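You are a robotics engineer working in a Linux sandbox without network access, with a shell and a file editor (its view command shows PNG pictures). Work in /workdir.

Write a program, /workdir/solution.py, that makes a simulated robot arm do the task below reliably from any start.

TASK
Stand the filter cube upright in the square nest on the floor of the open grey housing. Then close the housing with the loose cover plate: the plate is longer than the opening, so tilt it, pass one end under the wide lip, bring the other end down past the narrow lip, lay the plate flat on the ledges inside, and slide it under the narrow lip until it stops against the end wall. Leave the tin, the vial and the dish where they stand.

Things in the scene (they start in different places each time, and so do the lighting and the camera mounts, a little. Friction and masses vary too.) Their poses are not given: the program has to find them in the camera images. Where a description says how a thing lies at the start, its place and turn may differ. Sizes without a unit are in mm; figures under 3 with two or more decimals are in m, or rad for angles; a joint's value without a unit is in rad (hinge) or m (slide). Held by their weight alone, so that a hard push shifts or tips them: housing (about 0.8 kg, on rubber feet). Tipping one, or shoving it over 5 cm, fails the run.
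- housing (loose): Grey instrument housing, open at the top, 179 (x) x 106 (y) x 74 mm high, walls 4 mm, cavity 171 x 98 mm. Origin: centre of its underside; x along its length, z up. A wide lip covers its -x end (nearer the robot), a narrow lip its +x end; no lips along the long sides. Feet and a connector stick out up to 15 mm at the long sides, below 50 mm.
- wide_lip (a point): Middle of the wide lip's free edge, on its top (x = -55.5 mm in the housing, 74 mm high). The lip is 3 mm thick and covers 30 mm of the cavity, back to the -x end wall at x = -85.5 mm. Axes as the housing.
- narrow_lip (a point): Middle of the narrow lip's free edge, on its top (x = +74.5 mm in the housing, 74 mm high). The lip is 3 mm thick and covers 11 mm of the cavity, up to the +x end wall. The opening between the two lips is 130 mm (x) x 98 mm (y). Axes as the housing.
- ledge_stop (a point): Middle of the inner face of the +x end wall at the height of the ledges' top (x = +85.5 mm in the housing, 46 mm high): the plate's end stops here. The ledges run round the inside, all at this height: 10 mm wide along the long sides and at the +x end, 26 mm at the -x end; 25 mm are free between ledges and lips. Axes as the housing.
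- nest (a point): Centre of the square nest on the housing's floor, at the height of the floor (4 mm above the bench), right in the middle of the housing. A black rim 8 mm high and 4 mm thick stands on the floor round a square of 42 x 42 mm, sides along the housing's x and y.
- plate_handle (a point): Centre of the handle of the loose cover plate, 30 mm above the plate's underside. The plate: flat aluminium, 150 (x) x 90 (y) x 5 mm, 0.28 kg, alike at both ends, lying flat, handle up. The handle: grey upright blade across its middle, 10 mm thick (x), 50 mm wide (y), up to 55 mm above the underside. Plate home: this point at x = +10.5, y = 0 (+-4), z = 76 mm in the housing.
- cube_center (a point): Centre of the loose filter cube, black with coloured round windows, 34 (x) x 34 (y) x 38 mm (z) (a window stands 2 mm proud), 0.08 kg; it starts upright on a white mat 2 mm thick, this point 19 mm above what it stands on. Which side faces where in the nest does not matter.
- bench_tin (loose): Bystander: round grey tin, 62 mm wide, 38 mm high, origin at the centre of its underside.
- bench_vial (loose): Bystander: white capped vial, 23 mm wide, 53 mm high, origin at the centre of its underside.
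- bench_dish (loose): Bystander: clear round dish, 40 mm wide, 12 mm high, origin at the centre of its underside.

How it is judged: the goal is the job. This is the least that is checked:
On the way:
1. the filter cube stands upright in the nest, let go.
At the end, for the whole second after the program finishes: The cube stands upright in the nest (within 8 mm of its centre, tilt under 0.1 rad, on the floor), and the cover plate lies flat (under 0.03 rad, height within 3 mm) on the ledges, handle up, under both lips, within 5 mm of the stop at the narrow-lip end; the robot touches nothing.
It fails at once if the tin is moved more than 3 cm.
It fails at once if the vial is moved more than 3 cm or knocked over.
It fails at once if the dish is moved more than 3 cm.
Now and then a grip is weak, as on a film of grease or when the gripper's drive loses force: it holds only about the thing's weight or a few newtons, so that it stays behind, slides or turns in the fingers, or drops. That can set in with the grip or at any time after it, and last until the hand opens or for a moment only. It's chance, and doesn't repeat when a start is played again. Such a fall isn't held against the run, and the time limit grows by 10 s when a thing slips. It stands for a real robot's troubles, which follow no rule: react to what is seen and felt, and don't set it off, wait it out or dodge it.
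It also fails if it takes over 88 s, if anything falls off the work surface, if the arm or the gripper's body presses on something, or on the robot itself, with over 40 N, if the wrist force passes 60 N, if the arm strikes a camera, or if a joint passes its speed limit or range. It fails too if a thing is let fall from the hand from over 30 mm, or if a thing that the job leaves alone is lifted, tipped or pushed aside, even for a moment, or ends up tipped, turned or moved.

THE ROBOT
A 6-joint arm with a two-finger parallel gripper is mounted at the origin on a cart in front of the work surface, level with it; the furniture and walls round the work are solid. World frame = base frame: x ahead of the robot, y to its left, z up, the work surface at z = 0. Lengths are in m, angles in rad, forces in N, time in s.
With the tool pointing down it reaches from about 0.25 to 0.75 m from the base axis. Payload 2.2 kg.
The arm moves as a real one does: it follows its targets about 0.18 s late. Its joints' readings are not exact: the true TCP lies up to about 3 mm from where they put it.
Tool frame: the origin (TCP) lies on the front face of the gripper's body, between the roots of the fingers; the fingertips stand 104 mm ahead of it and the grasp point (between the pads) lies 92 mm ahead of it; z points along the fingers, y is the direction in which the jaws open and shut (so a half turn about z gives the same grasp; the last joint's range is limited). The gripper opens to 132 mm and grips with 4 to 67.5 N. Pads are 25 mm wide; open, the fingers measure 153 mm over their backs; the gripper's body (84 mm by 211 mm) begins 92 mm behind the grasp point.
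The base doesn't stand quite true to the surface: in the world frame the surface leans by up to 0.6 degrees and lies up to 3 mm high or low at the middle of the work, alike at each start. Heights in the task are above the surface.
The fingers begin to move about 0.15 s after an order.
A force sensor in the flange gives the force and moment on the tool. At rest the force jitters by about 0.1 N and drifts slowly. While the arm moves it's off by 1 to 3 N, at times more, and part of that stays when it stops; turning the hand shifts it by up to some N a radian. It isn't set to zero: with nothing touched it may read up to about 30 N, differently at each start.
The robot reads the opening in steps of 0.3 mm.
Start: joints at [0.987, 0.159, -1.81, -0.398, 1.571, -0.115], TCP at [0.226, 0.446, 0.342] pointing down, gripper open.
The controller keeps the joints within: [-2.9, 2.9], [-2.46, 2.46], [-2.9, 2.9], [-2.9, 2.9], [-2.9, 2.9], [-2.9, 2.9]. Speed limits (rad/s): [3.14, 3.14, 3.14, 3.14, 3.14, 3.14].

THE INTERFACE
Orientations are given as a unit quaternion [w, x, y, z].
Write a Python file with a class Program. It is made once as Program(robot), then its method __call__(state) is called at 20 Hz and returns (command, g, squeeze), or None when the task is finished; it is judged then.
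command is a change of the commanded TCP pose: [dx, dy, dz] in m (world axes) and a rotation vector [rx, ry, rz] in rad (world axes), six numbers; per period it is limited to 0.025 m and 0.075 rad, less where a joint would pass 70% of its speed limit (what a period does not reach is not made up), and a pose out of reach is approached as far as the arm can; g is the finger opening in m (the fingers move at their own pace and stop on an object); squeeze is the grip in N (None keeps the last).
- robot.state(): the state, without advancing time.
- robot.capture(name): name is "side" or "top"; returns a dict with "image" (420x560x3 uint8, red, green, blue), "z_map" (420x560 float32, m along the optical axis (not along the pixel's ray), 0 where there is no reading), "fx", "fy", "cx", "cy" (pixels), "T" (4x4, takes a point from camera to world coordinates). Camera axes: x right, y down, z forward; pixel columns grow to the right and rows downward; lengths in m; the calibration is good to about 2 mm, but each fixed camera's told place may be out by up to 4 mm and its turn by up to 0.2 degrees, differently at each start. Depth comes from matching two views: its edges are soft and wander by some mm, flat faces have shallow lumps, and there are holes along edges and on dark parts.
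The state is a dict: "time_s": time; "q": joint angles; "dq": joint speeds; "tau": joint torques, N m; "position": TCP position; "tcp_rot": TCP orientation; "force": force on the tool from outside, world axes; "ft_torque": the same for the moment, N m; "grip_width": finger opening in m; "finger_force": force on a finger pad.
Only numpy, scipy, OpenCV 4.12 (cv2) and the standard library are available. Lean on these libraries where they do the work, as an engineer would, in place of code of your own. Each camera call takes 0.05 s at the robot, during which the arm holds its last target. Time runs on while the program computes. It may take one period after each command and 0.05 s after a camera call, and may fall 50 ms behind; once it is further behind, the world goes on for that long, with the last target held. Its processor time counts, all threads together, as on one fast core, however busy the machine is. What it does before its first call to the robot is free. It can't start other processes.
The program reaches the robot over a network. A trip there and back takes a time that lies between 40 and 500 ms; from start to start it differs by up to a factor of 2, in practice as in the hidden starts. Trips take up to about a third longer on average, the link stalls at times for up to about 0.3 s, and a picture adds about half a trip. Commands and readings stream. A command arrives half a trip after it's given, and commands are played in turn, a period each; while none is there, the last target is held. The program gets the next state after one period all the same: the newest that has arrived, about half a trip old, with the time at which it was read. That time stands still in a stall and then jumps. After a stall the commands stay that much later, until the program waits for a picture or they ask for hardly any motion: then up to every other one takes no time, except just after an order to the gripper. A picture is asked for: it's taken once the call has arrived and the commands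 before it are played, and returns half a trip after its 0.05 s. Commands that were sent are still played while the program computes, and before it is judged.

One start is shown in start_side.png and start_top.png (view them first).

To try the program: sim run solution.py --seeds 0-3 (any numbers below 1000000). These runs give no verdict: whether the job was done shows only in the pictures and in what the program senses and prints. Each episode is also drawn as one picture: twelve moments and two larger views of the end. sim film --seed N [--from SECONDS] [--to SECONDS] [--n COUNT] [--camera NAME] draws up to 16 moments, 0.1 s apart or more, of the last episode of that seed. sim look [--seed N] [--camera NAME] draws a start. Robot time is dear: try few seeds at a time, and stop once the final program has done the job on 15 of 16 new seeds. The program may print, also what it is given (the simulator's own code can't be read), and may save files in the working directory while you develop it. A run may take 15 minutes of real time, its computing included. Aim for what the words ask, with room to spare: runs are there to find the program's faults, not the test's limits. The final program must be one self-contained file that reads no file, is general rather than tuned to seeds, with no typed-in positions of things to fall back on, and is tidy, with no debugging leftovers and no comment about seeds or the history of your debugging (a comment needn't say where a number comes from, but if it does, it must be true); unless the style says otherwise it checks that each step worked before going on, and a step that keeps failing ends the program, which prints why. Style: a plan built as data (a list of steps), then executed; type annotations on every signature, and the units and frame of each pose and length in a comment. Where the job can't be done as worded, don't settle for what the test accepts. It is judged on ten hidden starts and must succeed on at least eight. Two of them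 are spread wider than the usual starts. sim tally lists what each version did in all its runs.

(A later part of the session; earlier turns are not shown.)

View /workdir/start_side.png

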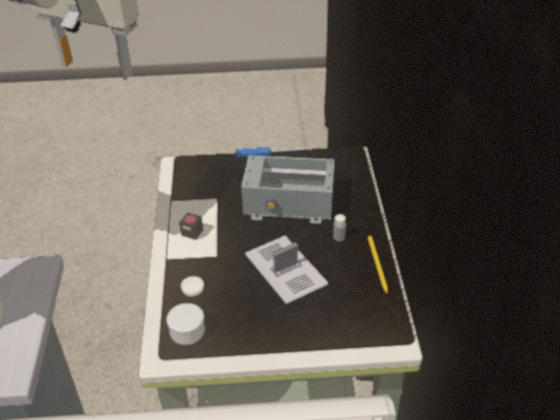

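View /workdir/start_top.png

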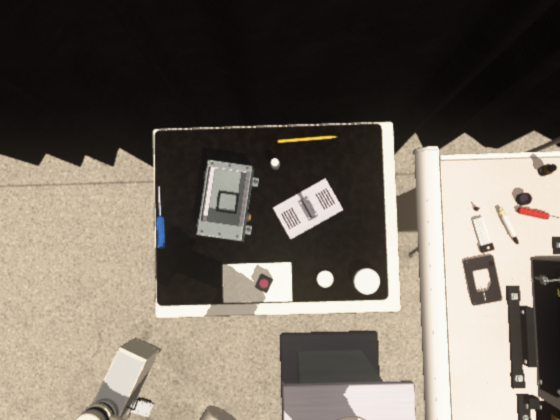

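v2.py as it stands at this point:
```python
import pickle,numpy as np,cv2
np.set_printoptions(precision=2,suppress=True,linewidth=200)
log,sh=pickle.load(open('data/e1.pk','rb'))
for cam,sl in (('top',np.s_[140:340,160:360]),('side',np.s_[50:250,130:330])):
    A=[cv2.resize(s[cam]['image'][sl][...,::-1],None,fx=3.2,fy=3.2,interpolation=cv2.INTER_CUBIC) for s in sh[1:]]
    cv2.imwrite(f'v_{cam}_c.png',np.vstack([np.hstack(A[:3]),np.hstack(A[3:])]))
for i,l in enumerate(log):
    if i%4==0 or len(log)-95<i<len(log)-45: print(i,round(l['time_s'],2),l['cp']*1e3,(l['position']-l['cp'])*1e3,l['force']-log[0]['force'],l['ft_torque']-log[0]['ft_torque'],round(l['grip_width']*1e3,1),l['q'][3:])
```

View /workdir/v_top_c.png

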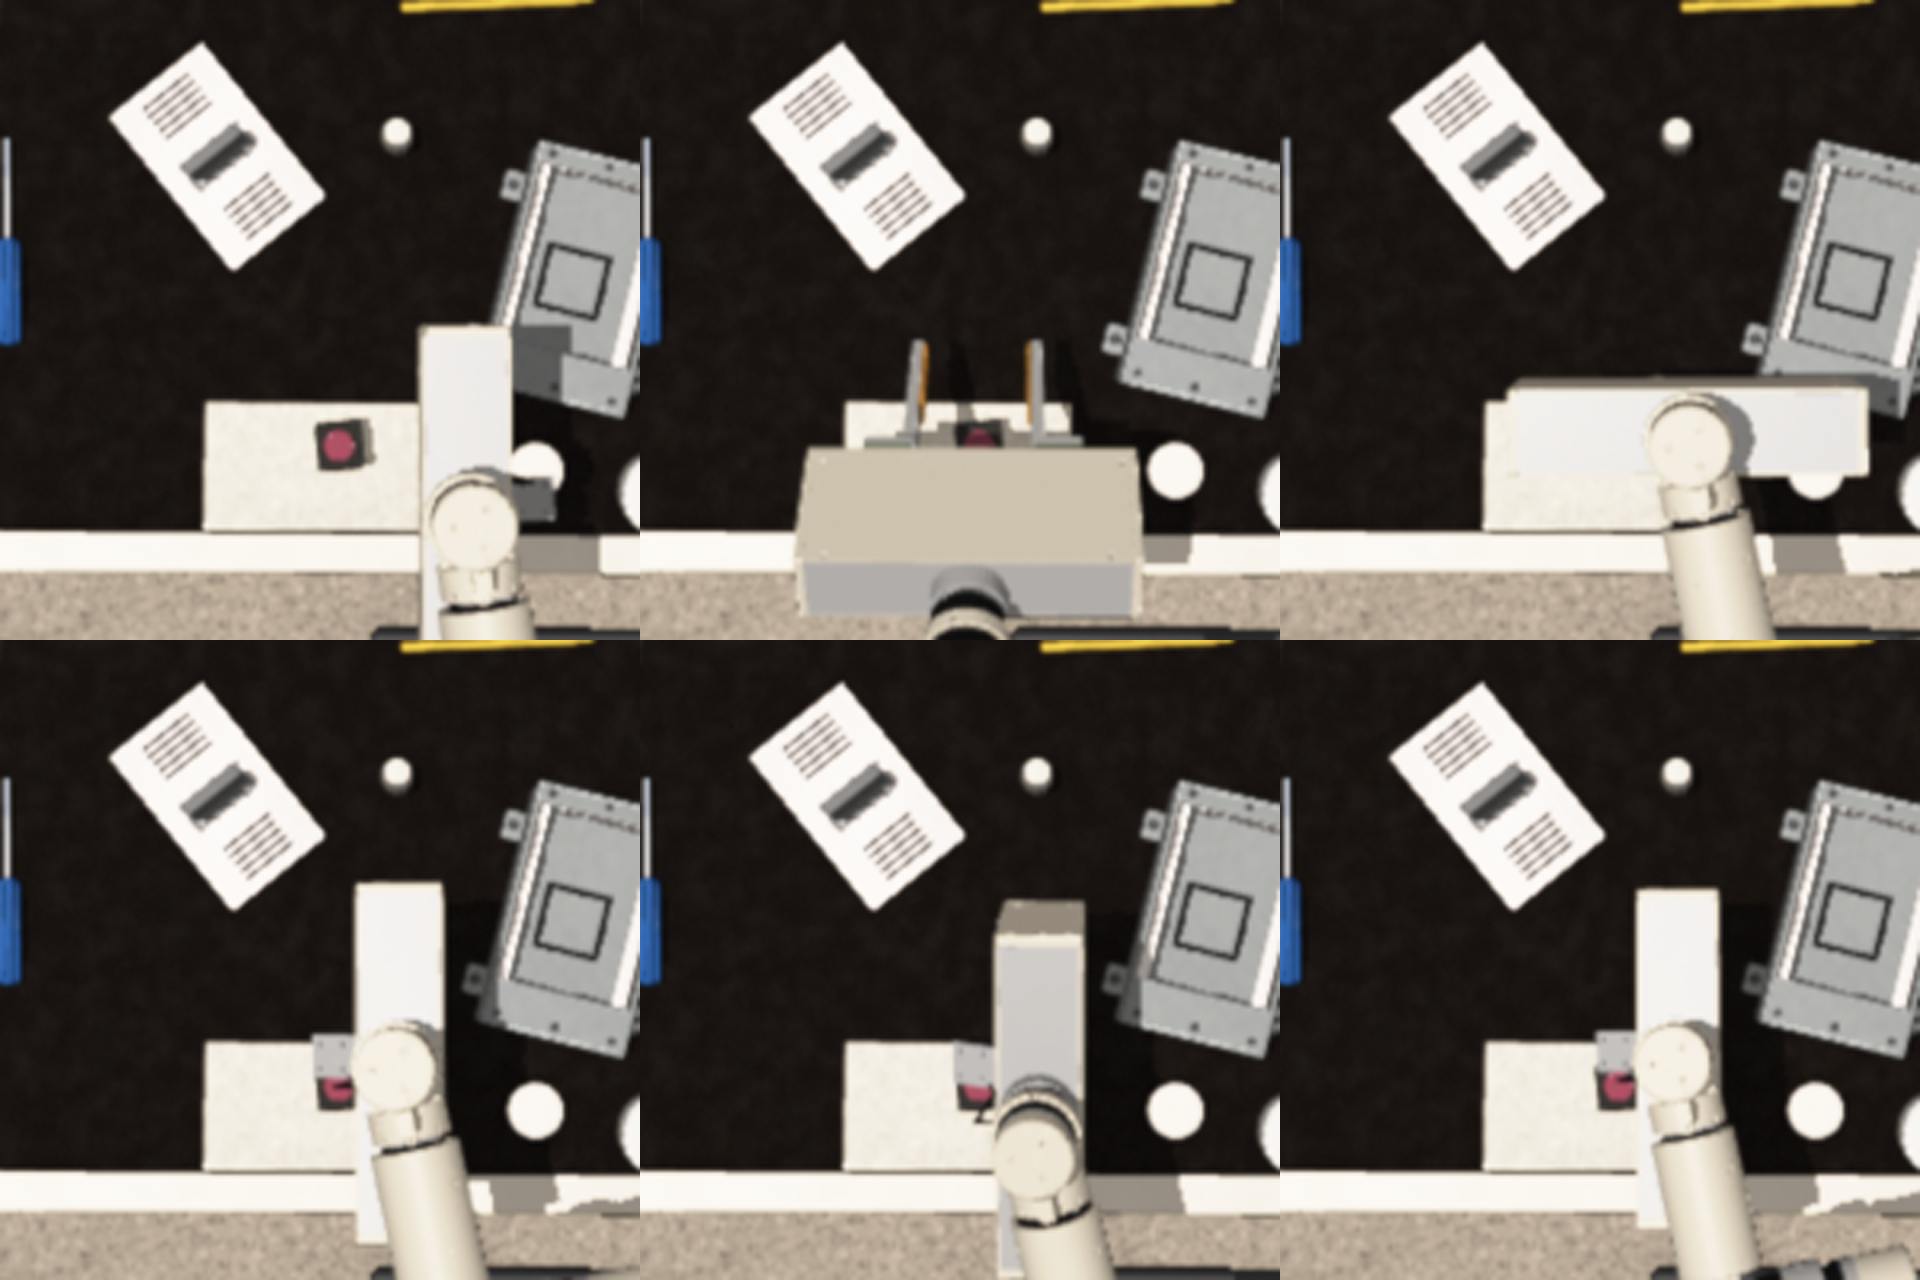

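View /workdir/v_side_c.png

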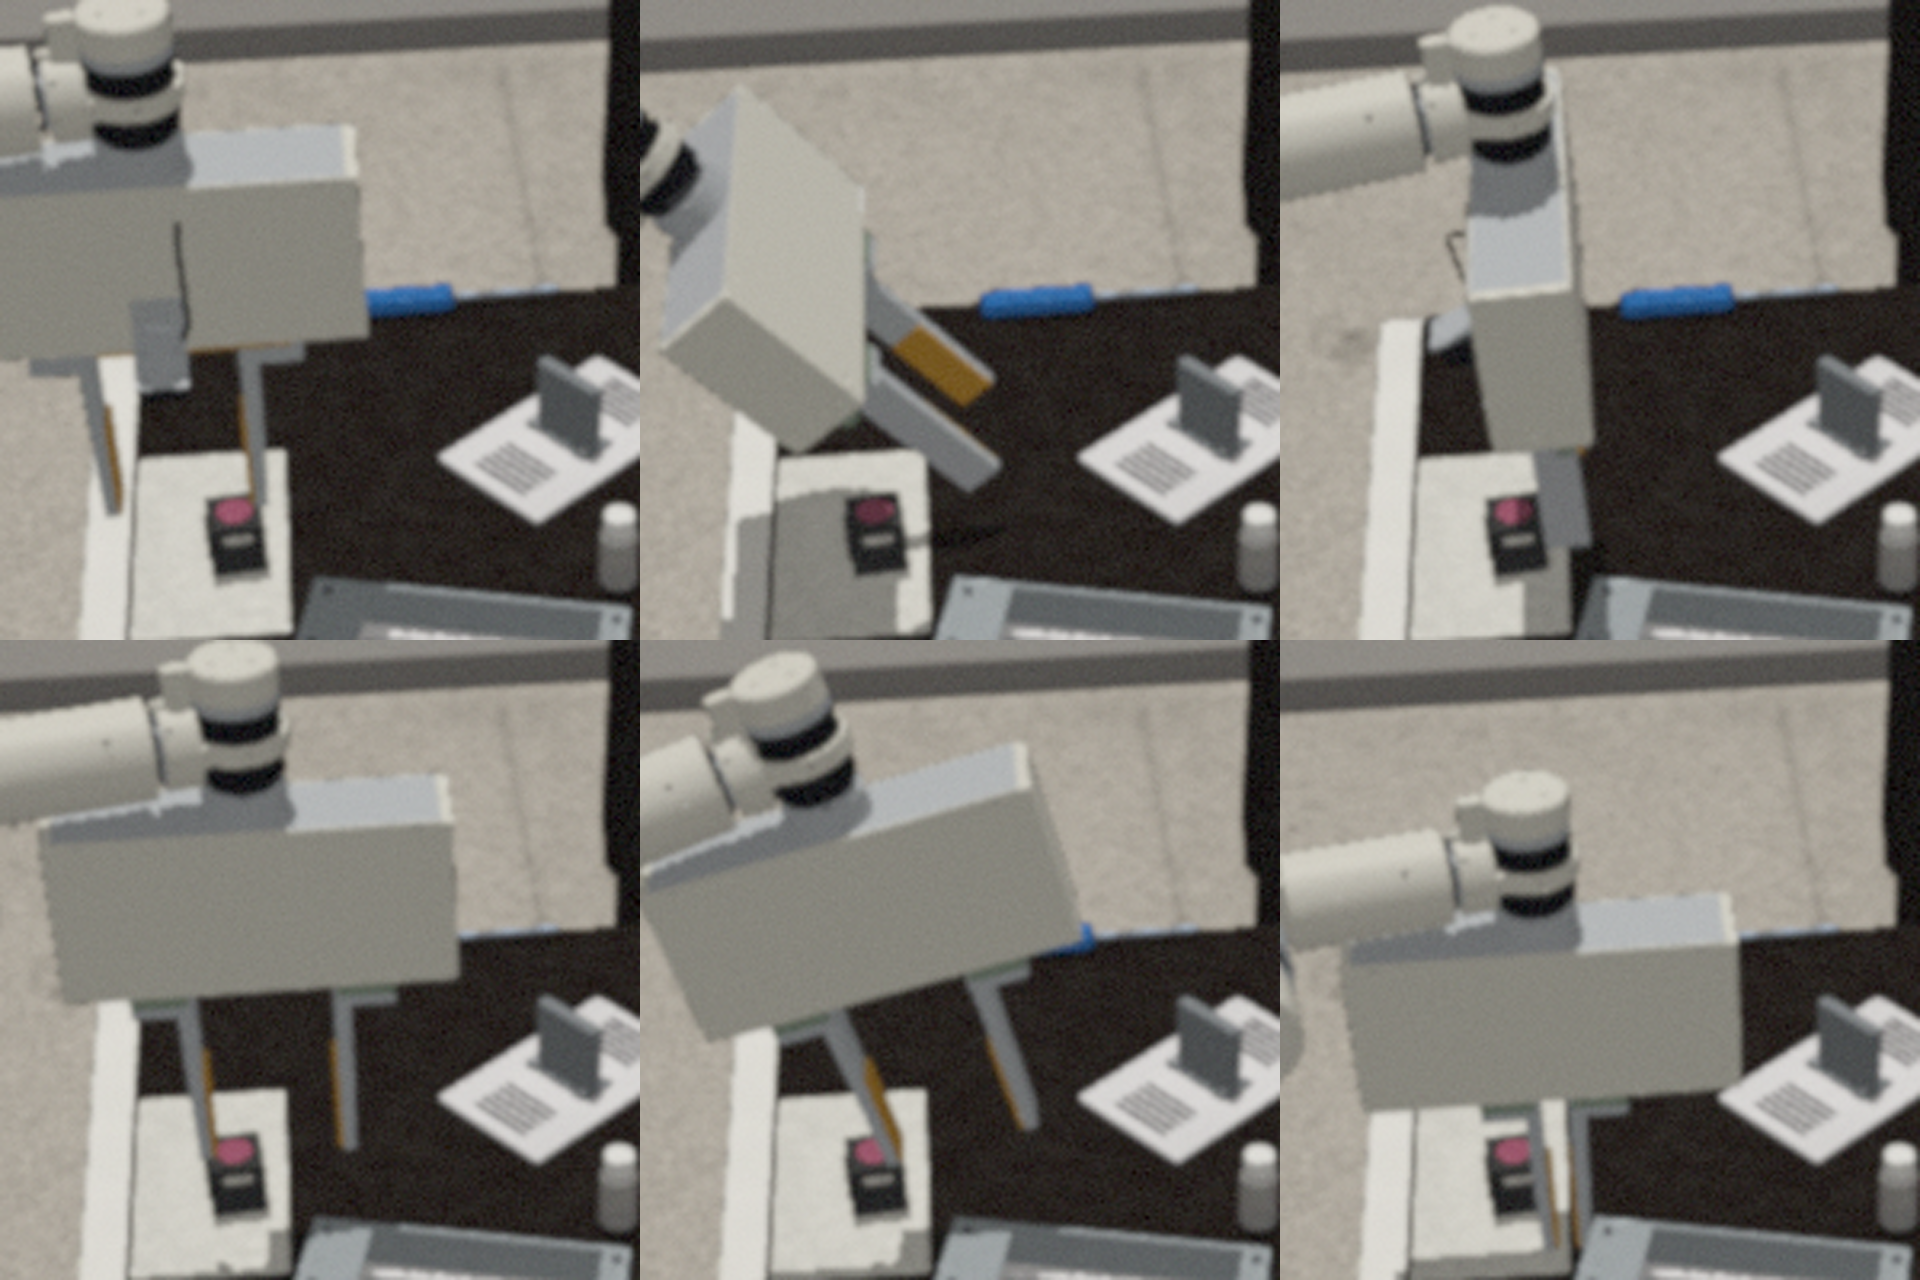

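```bash
cd /workdir; cat > p1.py <<'E'
"""Stand the filter cube in the housing's nest, then close the housing with the cover plate.

The parts and the gripper's body are fitted to the edges in both colour pictures in one
adjustment that also corrects the camera mounts, which ties what is seen to the arm's readings.
The job itself is PLAN, a list of steps at the end of this file.

Units are m, rad, N and s. A pose is a 4x4 matrix from a body's frame to the world frame,
unless a comment names another frame.
"""

from collections import Counter, deque
from dataclasses import dataclass, field
from itertools import product
from typing import Any, Callable, Generator, Optional, Sequence

import cv2
import numpy as np
from numpy.typing import ArrayLike
from scipy import ndimage
from scipy.optimize import differential_evolution, least_squares
from scipy.spatial.transform import Rotation

Array = np.ndarray
Pose = np.ndarray
Command = tuple[Array, float, float]  # TCP change (m, rad, world axes), opening (m), squeeze (N)
Motion = Generator[Command, None, Any]

MM = 1e-3  # m


class StepFailed(Exception):
    """A step did not achieve what it should; the message says why."""


# ---------------------------------------------------------------- geometry


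def pose(shift: ArrayLike = (0, 0, 0), turn: ArrayLike = (0, 0, 0)) -> Pose:
    """Pose, or stack of poses, from a shift (m) and a rotation vector (rad) in the parent frame."""
    rotation = Rotation.from_rotvec(turn).as_matrix()
    result = np.tile(np.eye(4), rotation.shape[:-2] + (1, 1))
    result[..., :3, :3], result[..., :3, 3] = rotation, shift
    return result


def inverse(frame: Pose) -> Pose:
    return np.linalg.inv(frame)


def transform(frame: Pose, points: Array) -> Array:
    """Take points (n x 3, m) from a frame, or from each of a stack of frames, to its parent."""
    return points @ np.swapaxes(frame[..., :3, :3], -1, -2) + frame[..., None, :3, 3]


def difference(start: Pose, end: Pose) -> Array:
    """Shift (m) and rotation vector (rad) from one pose to another, in the parent's axes."""
    turn = Rotation.from_matrix(end[:3, :3] @ start[:3, :3].T).as_rotvec()
    return np.r_[end[:3, 3] - start[:3, 3], turn]


def displaced(start: Pose, change: Array) -> Pose:
    """The pose whose difference from `start` is `change`."""
    result = pose(start[:3, 3] + change[:3], change[3:])
    result[:3, :3] = result[:3, :3] @ start[:3, :3]
    return result


def heading(frame: Pose) -> float:
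    """Direction of the frame's x axis about the parent's z axis (rad)."""
    return float(np.arctan2(frame[1, 0], frame[0, 0]))


def tilt(frame: Pose) -> float:
    """Angle between the frame's z axis and the parent's (rad)."""
    return float(np.arccos(np.clip(frame[2, 2], -1, 1)))


# ---------------------------------------------------------------- shapes


@dataclass(frozen=True, eq=False)
class Shape:
    """A rigid body in its own frame."""

    name: str
    boxes: Array  # n x 2 x 3: low and high corner (m) of each of its solid boxes
    edges: Array  # n x 7: point on an edge (m), unit tangent, contrast (see `line`)


def line(start: ArrayLike, end: ArrayLike, contrast: int = 0) -> Array:
    """Edge samples between two points (mm, body frame).

    Seen from above, the left side is the brighter (contrast 1), the darker (-1) or either (0).
    """
    start, span = np.multiply(start, MM), np.subtract(end, start) * MM
    length = np.linalg.norm(span)
    count = max(1, round(length / (5 * MM)))
    points = start + np.outer(np.arange(1, count + 1) / (count + 1), span)
    return np.c_[points, np.tile(span / length, (count, 1)), np.full(count, contrast)]


def outline(corners: Sequence[ArrayLike], z: float, contrast: int = 0) -> Array:
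    """Edge samples round a level, anticlockwise polygon (mm, body frame)."""
    ends = zip(corners, np.roll(corners, -1, axis=0))
    return np.vstack([line((*a, z), (*b, z), contrast) for a, b in ends])


def rectangle(half_x: float, half_y: float) -> list[tuple[float, float]]:
    return [(half_x, half_y), (-half_x, half_y), (-half_x, -half_y), (half_x, -half_y)]


def block(half_x: float, half_y: float, low: float, high: float, contrast: int = 0) -> Array:
    """Edge samples on the twelve edges of a box centred on the z axis (mm, body frame)."""
    corners = rectangle(half_x, half_y)
    uprights = [line((*corner, low), (*corner, high)) for corner in corners]
    return np.vstack([outline(corners, low, contrast), outline(corners, high, contrast), *uprights])


def solids(*extents: Sequence[float]) -> Array:
    """Boxes (m) from extents x0, x1, y0, y1, z0, z1 (mm), both in the body frame."""
    return np.reshape(extents, (-1, 3, 2)).transpose(0, 2, 1) * MM


# The housing, the plate and the cube have their origin at the centre of their underside.
HOUSING = Shape(
    "housing",
    solids(
        (-89.5, 89.5, -53, 53, 0, 4),  # floor
        (-89.5, 89.5, -53, -49, 0, 74), (-89.5, 89.5, 49, 53, 0, 74),  # long walls
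        (-89.5, -85.5, -53, 53, 0, 74), (85.5, 89.5, -53, 53, 0, 74),  # end walls
        (-89.5, -55.5, -53, 53, 71, 74), (74.5, 89.5, -53, 53, 71, 74),  # lips
        (-85.5, 85.5, -49, -39, 42, 46), (-85.5, 85.5, 39, 49, 42, 46),  # long ledges
    ),
    np.vstack([
        block(89.5, 53, 0, 74),
        line((-55.5, -49, 74), (-55.5, 49, 74)),  # wide lip
        line((-55, 39, 46), (74, 39, 46), 1), line((74, -39, 46), (-55, -39, 46), 1),  # ledges
        outline(rectangle(25, 25), 12, -1), outline(rectangle(25, 25), 4, -1),  # rim, outside
        outline(rectangle(21, 21), 12, 1), outline(rectangle(21, 21), 4, 1),  # rim, inside
    ]),
)
PLATE = Shape(
    "plate",
    solids((-75, 75, -45, 45, 0, 5), (-5, 5, -25, 25, 5, 55)),
    np.vstack([block(75, 45, 0, 5, 1), block(5, 25, 5, 55)]),
)
WINDOW = [(12 * np.cos(a), 12 * np.sin(a)) for a in np.arange(16) * np.pi / 8]  # mm, cube frame
CUBE = Shape(
    "cube",
    solids((-17, 17, -17, 17, 0, 38)),
    np.vstack([block(17, 17, 0, 38), outline(WINDOW, 39, 1)]),
)


def hand_shape(opening: float, B=(26,105.5,-100,0)) -> Shape:
    """The gripper in the tool frame, at a finger opening (m)."""
    gap = opening / MM / 2  # mm
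    return Shape(
        "gripper",
        solids(
            (-B[0], B[0], -B[1], B[1], B[2], B[3]),  # body
            (-12.5, 12.5, gap, gap + 10.5, 0, 104), (-12.5, 12.5, -gap - 10.5, -gap, 0, 104),
            (-58, -26, -18, 18, -25, 15),  # bracket on the body's side
            (-32, 32, -32, 32, -200, B[2]),  # wrist
        ),
        block(*B),
    )


def distance_to(shape: Shape, frame: Pose, points: Array) -> Array:
    """Distance (m) of each world point from a shape at a pose; 0 inside it."""
    local = transform(inverse(frame), points)[:, None]
    nearest = np.clip(local, shape.boxes[:, 0], shape.boxes[:, 1])
    return np.linalg.norm(local - nearest, axis=2).min(axis=1)


def hidden_by(shape: Shape, frame: Pose, points: Array, eye: Array) -> Array:
    """Which world points (m) a shape at a pose hides from an eye (m, world)."""
    local = transform(inverse(frame), points)
    ray = transform(inverse(frame), eye[None]) - local + 1e-12
    shrunk = shape.boxes + np.array([[0.2 * MM], [-0.2 * MM]])
    crossing = (shrunk - local[:, None, None]) / ray[:, None, None]
    entry, leave = crossing.min(axis=2).max(axis=2), crossing.max(axis=2).min(axis=2)
    return ((entry < leave) & (leave > 0)).any(axis=1)


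# ---------------------------------------------------------------- fitting shapes to pictures

Placed = tuple[Shape, Pose]


def spread(shift: ArrayLike, turn: ArrayLike) -> Array:
    """Six sizes (m, rad) from a shift (mm) and a turn (rad), each one number or three."""
    return np.r_[np.broadcast_to(shift, 3) * MM, np.broadcast_to(turn, 3)]


@dataclass(eq=False)
class Estimate:
    """A pose that the adjustment may correct."""

    prior: Pose
    sigma: Array  # uncertainty of the prior (m, rad, the body's own axes)
    correction: Array = field(default_factory=lambda: np.zeros(6))  # m, rad, the same axes

    @property
    def pose(self) -> Pose:
        return self.prior @ pose(self.correction[:3], self.correction[3:])


class View:
    """One picture, with the estimate of its camera's mount."""

    def __init__(self, shot: dict[str, Any], mount: Estimate) -> None:
        self.mount = mount
        self.image, self.depth = shot["image"], shot["z_map"]
        self.focal = np.array([shot["fx"], shot["fy"]])  # px
        self.centre = np.array([shot["cx"], shot["cy"]])  # px
        self.brightness = cv2.cvtColor(self.image, cv2.COLOR_RGB2HSV)[..., 2].astype(np.float32)
        self.gradient = cv2.merge([
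            cv2.Scharr(self.brightness, -1, *order, scale=1 / 32) for order in ((1, 0), (0, 1))
        ])

    def project(self, frame: Pose, points: Array) -> Array:
        """Pixels of points (m) given in a frame, or in each of a stack of frames."""
        local = transform(inverse(self.mount.pose) @ frame, points)
        return local[..., :2] / local[..., 2:] * self.focal + self.centre

    def trace(self, frame: Pose, edges: Array) -> tuple[Array, Array]:
        """Pixels of edge samples, and the unit normals to their left in the picture."""
        points = np.vstack([edges[:, :3], edges[:, :3] + MM * edges[:, 3:6]])
        pixels, ahead = np.split(self.project(frame, points), 2, axis=-2)
        normals = (ahead - pixels)[..., ::-1] * (1, -1)
        return pixels, normals / (np.hypot(normals[..., :1], normals[..., 1:]) + 1e-9)

    def edge_strength(self, pixels: Array, normals: Array, contrast: Array) -> Array:
        """Brightness step per pixel across edges; 0 where it has the wrong sign."""
        step = np.einsum("...i,...i", sample(self.gradient, pixels), normals)
        return np.where(contrast == 0, np.abs(step), np.maximum(step * contrast, 0))

    def visible_edges(self, shape: Shape, frame: Pose, others: Sequence[Placed]) -> Array:
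        """The edge samples that neither a known shape nor anything in the depth map hides."""
        points = transform(frame, shape.edges[:, :3])
        pixels = self.project(frame, shape.edges[:, :3])
        depth = transform(inverse(self.mount.pose), points)[:, 2]
        measured = sample(self.depth, pixels[None], cv2.INTER_NEAREST)[0]
        seen = (measured == 0) | (measured > depth - 80 * MM)
        seen &= ((pixels > 3) & (pixels < np.array(self.depth.shape[::-1]) - 4)).all(axis=1)
        for other in [(shape, frame), *others]:
            seen &= ~hidden_by(*other, points, self.mount.pose[:3, 3])
        return shape.edges[seen]

    def cloud(self) -> Array:
        """World point (m) of every pixel; NaN where there is no depth."""
        pixels = np.dstack(np.indices(self.depth.shape)[::-1])
        depth = np.where(self.depth > 0, self.depth, np.nan)[..., None]
        local = np.dstack([(pixels - self.centre) / self.focal * depth, depth])
        return transform(self.mount.pose, local)


def sample(image: Array, pixels: Array, method: int = cv2.INTER_CUBIC) -> Array:
    """Values of an image at a two-dimensional array of pixels (column, row)."""
    return cv2.remap(image, pixels.astype(np.float32), None, method)


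def search(shape: Shape, guess: Pose, reach: Array, views: Sequence[View],
           others: Sequence[Placed] = ()) -> tuple[Pose, float]:
    """Pose within `reach` (m, rad, body axes) of a guess that best fits the pictures' edges.

    Also returns the fit's quality, from 0 (no edge is there) to 1 (all are there and strong).
    """
    visible = [(view, view.visible_edges(shape, guess, others)) for view in views]
    visible = [(view, edges) for view, edges in visible if len(edges)]
    if not visible:
        return guess, 0.0
    axes = np.diag(reach)[reach > 0]

    def poses(shares: Array) -> Pose:
        change = shares.T @ axes
        return guess @ pose(change[..., :3], change[..., 3:])

    def cost(shares: Array) -> Array:
        frames = poses(shares)
        strength = np.hstack([
            view.edge_strength(*view.trace(frames, edges), edges[:, 6]) for view, edges in visible
        ])
        return -np.mean(strength / (strength + 15), axis=1)

    best = differential_evolution(
        cost, [(-1, 1)] * len(axes), x0=np.zeros(len(axes)), popsize=14, maxiter=10 * len(axes),
        tol=0.02, polish=False, vectorized=True, updating="deferred", rng=0)
    return poses(best.x), -float(best.fun)


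class Sighting:
    """The edges of one body, measured to a fraction of a pixel in one picture."""

    def __init__(self, view: View, body: Estimate, edges: Array, near: Pose) -> None:
        step = 0.25  # px
        offsets = np.arange(-8, 9) * step
        pixels, normals = view.trace(near, edges)
        profile = view.edge_strength(
            pixels + offsets[:, None, None] * normals, normals, edges[:, 6])
        peak, strength = profile.argmax(axis=0), profile.max(axis=0)
        found = (peak > 0) & (peak < len(offsets) - 1) & (strength > 5)
        self.view, self.body = view, body
        self.points = edges[found, :3]  # m, body frame
        self.normals = normals[found]
        self.pixels = (pixels + offsets[peak, None] * normals)[found]
        self.weights = (1.5 * strength / (strength + 15))[found]  # 1/px

    def residuals(self) -> Array:
        miss = self.view.project(self.body.pose, self.points) - self.pixels
        return self.weights * np.sum(miss * self.normals, axis=1)

    def derivatives(self) -> dict[Estimate, Array]:
        """Derivatives of the residuals by the body's and by the mount's correction."""
        relative = inverse(self.view.mount.pose) @ self.body.pose  # body in the camera frame
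        local = transform(relative, self.points)
        across = self.weights[:, None] * self.normals * self.view.focal / local[:, 2:]
        by_camera = np.c_[across, -np.sum(across * local[:, :2], axis=1) / local[:, 2]]
        by_body = by_camera @ relative[:3, :3]
        return {
            self.body: np.c_[by_body, np.cross(self.points, by_body)],
            self.view.mount: -np.c_[by_camera, np.cross(local, by_camera)],
        }


def adjust(sightings: Sequence[Sighting]) -> None:
    """Correct all bodies and camera mounts together so that they explain the sightings."""
    unknowns = list(dict.fromkeys(e for s in sightings for e in (s.view.mount, s.body)))
    size = 6 * len(unknowns)

    def residuals(scaled: Array) -> Array:
        for unknown, values in zip(unknowns, scaled.reshape(-1, 6)):
            unknown.correction = values * unknown.sigma
        return np.concatenate([scaled] + [s.residuals() for s in sightings])

    def jacobian(_: Array) -> Array:
        rows = [np.eye(size)]
        for sighting in sightings:
            rows.append(np.zeros((len(sighting.points), size)))
            for unknown, derivative in sighting.derivatives().items():
                column = 6 * unknowns.index(unknown)
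                rows[-1][:, column:column + 6] = derivative * unknown.sigma
        return np.vstack(rows)

    start = np.concatenate([e.correction / e.sigma for e in unknowns])
    residuals(least_squares(residuals, start, jacobian, loss="soft_l1", ftol=1e-4, max_nfev=15).x)
E
cat > t1.py <<'E'
from p1 import *
import pickle,time
np.set_printoptions(precision=2,suppress=True,linewidth=200)
log,sh=pickle.load(open('data/e1.pk','rb'))
def hp(st): return pose(st['position'],Rotation.from_quat(st['tcp_rot'],scalar_first=True).as_rotvec())
def draw(view,items,c,half=70,k=4.5):
    c=np.round(c).astype(int)-half
    im=cv2.warpAffine(view.image[...,::-1].copy(),np.array([[k,0,-c[0]*k],[0,k,-c[1]*k]]),(int(2*half*k),)*2,flags=cv2.INTER_CUBIC)
    for i,(s,f) in enumerate(items):
        e=view.visible_edges(s,f,items[:i]+items[i+1:])
        for p in view.project(f,e[:,:3]): cv2.circle(im,tuple(np.round((p-c)*k).astype(int)),1,(0,255,0),-1)
    return im
if __name__=='__main__':
  M={c:Estimate(sh[0][c]['T'],spread(3,.0025)) for c in('top','side')}
  V=[[View(s[c],M[c]) for c in M] for s in sh]
  H=[Estimate(hp(s['st']),spread(.7,.002)) for s in sh]
  def cost(x):
    t=0;e=block(*x[:4])
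    for vs,h,ms in zip(V,H,masks):
        for v,m in zip(vs,ms):
            if not m.any(): continue
            p,n=v.trace(h.prior,e[m]); p=p+(x[4:6] if v.mount is M['top'] else x[6:8])
            s=v.edge_strength(p[None],n,e[m,6]);t-=(s/(s+15)).sum()
    return t
  import p1
  e0=block(26,105.5,-100,0)
  def block(a,b,c,d):
    e=e0.copy();e[:,0]*=a/26;e[:,1]*=b/105.5;e[:,2]=d*MM+e[:,2]*(d-c)/100;return e
  masks=[[ (e0[:,None,:3]==v.visible_edges(hand_shape(.07),h.prior,[])[None,:,:3]).all(2).any(1) for v in vs] for vs,h in zip(V,H)]
  r=differential_evolution(cost,[(20,35),(98,112),(-120,-70),(-20,8)]+[(-5,5)]*4,maxiter=80,popsize=8,polish=False);print(r.x,r.fun)
  B=r.x[:4];hs=hand_shape(.07,B)
  S=[Sighting(v,h,v.visible_edges(hs,f,[]),f) for vs,h in zip(V[1:],H[1:]) for v in vs for f in [search(hs,h.prior,spread(10,0),[v])[0]]]
  t=time.time();adjust(S);print(time.time()-t)
  for e in list(M.values())+H: print(e.correction*1e3)
  print([round(s.residuals().std(),2) for s in S])
  for j,c in enumerate(M):
    A=[draw(vs[j],[(hs,h.pose)],vs[j].project(h.pose,np.array([[0,0,-.02]]))[0]) for vs,h in zip(V[1:],H[1:])]
    cv2.imwrite(f'v_{c}_c.png',np.vstack([np.hstack(A[:3]),np.hstack(A[3:])]))
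E
OMP_NUM_THREADS=1 python3 t1.py
```

View /workdir/v_top_c.png

View /workdir/v_side_c.png

```text
[  25.38  105.57 -116.91  -19.45   -0.     -1.81    0.22    0.46] -994.9842101549518
0.03410696983337402
[ 0.73  2.71  2.96 -0.72 -0.48  3.14]
[-2.51 -0.82 -3.19 -0.35  2.26  0.45]
[0. 0. 0. 0. 0. 0.]
[-0.18 -0.41  0.25  0.49 -3.18 -2.45]
[ 1.04 -0.11  0.06 -0.38  1.22 -0.94]
[-0.12 -0.02  0.38  0.76 -0.08 -2.47]
[ 0.13  0.18  0.02 -0.39 -0.63 -0.27]
[ 0.05 -0.48 -0.09 -1.45 -0.18  0.39]
[-0.34  0.   -0.1  -0.87 -0.75  0.02]
[np.float64(0.61), np.float64(0.32), np.float64(0.45), np.float64(0.38), np.float64(0.69), np.float64(0.5), np.float64(0.43), np.float64(0.29), np.float64(0.42), np.float64(0.29), np.float64(0.37), np.float64(0.3)]
```

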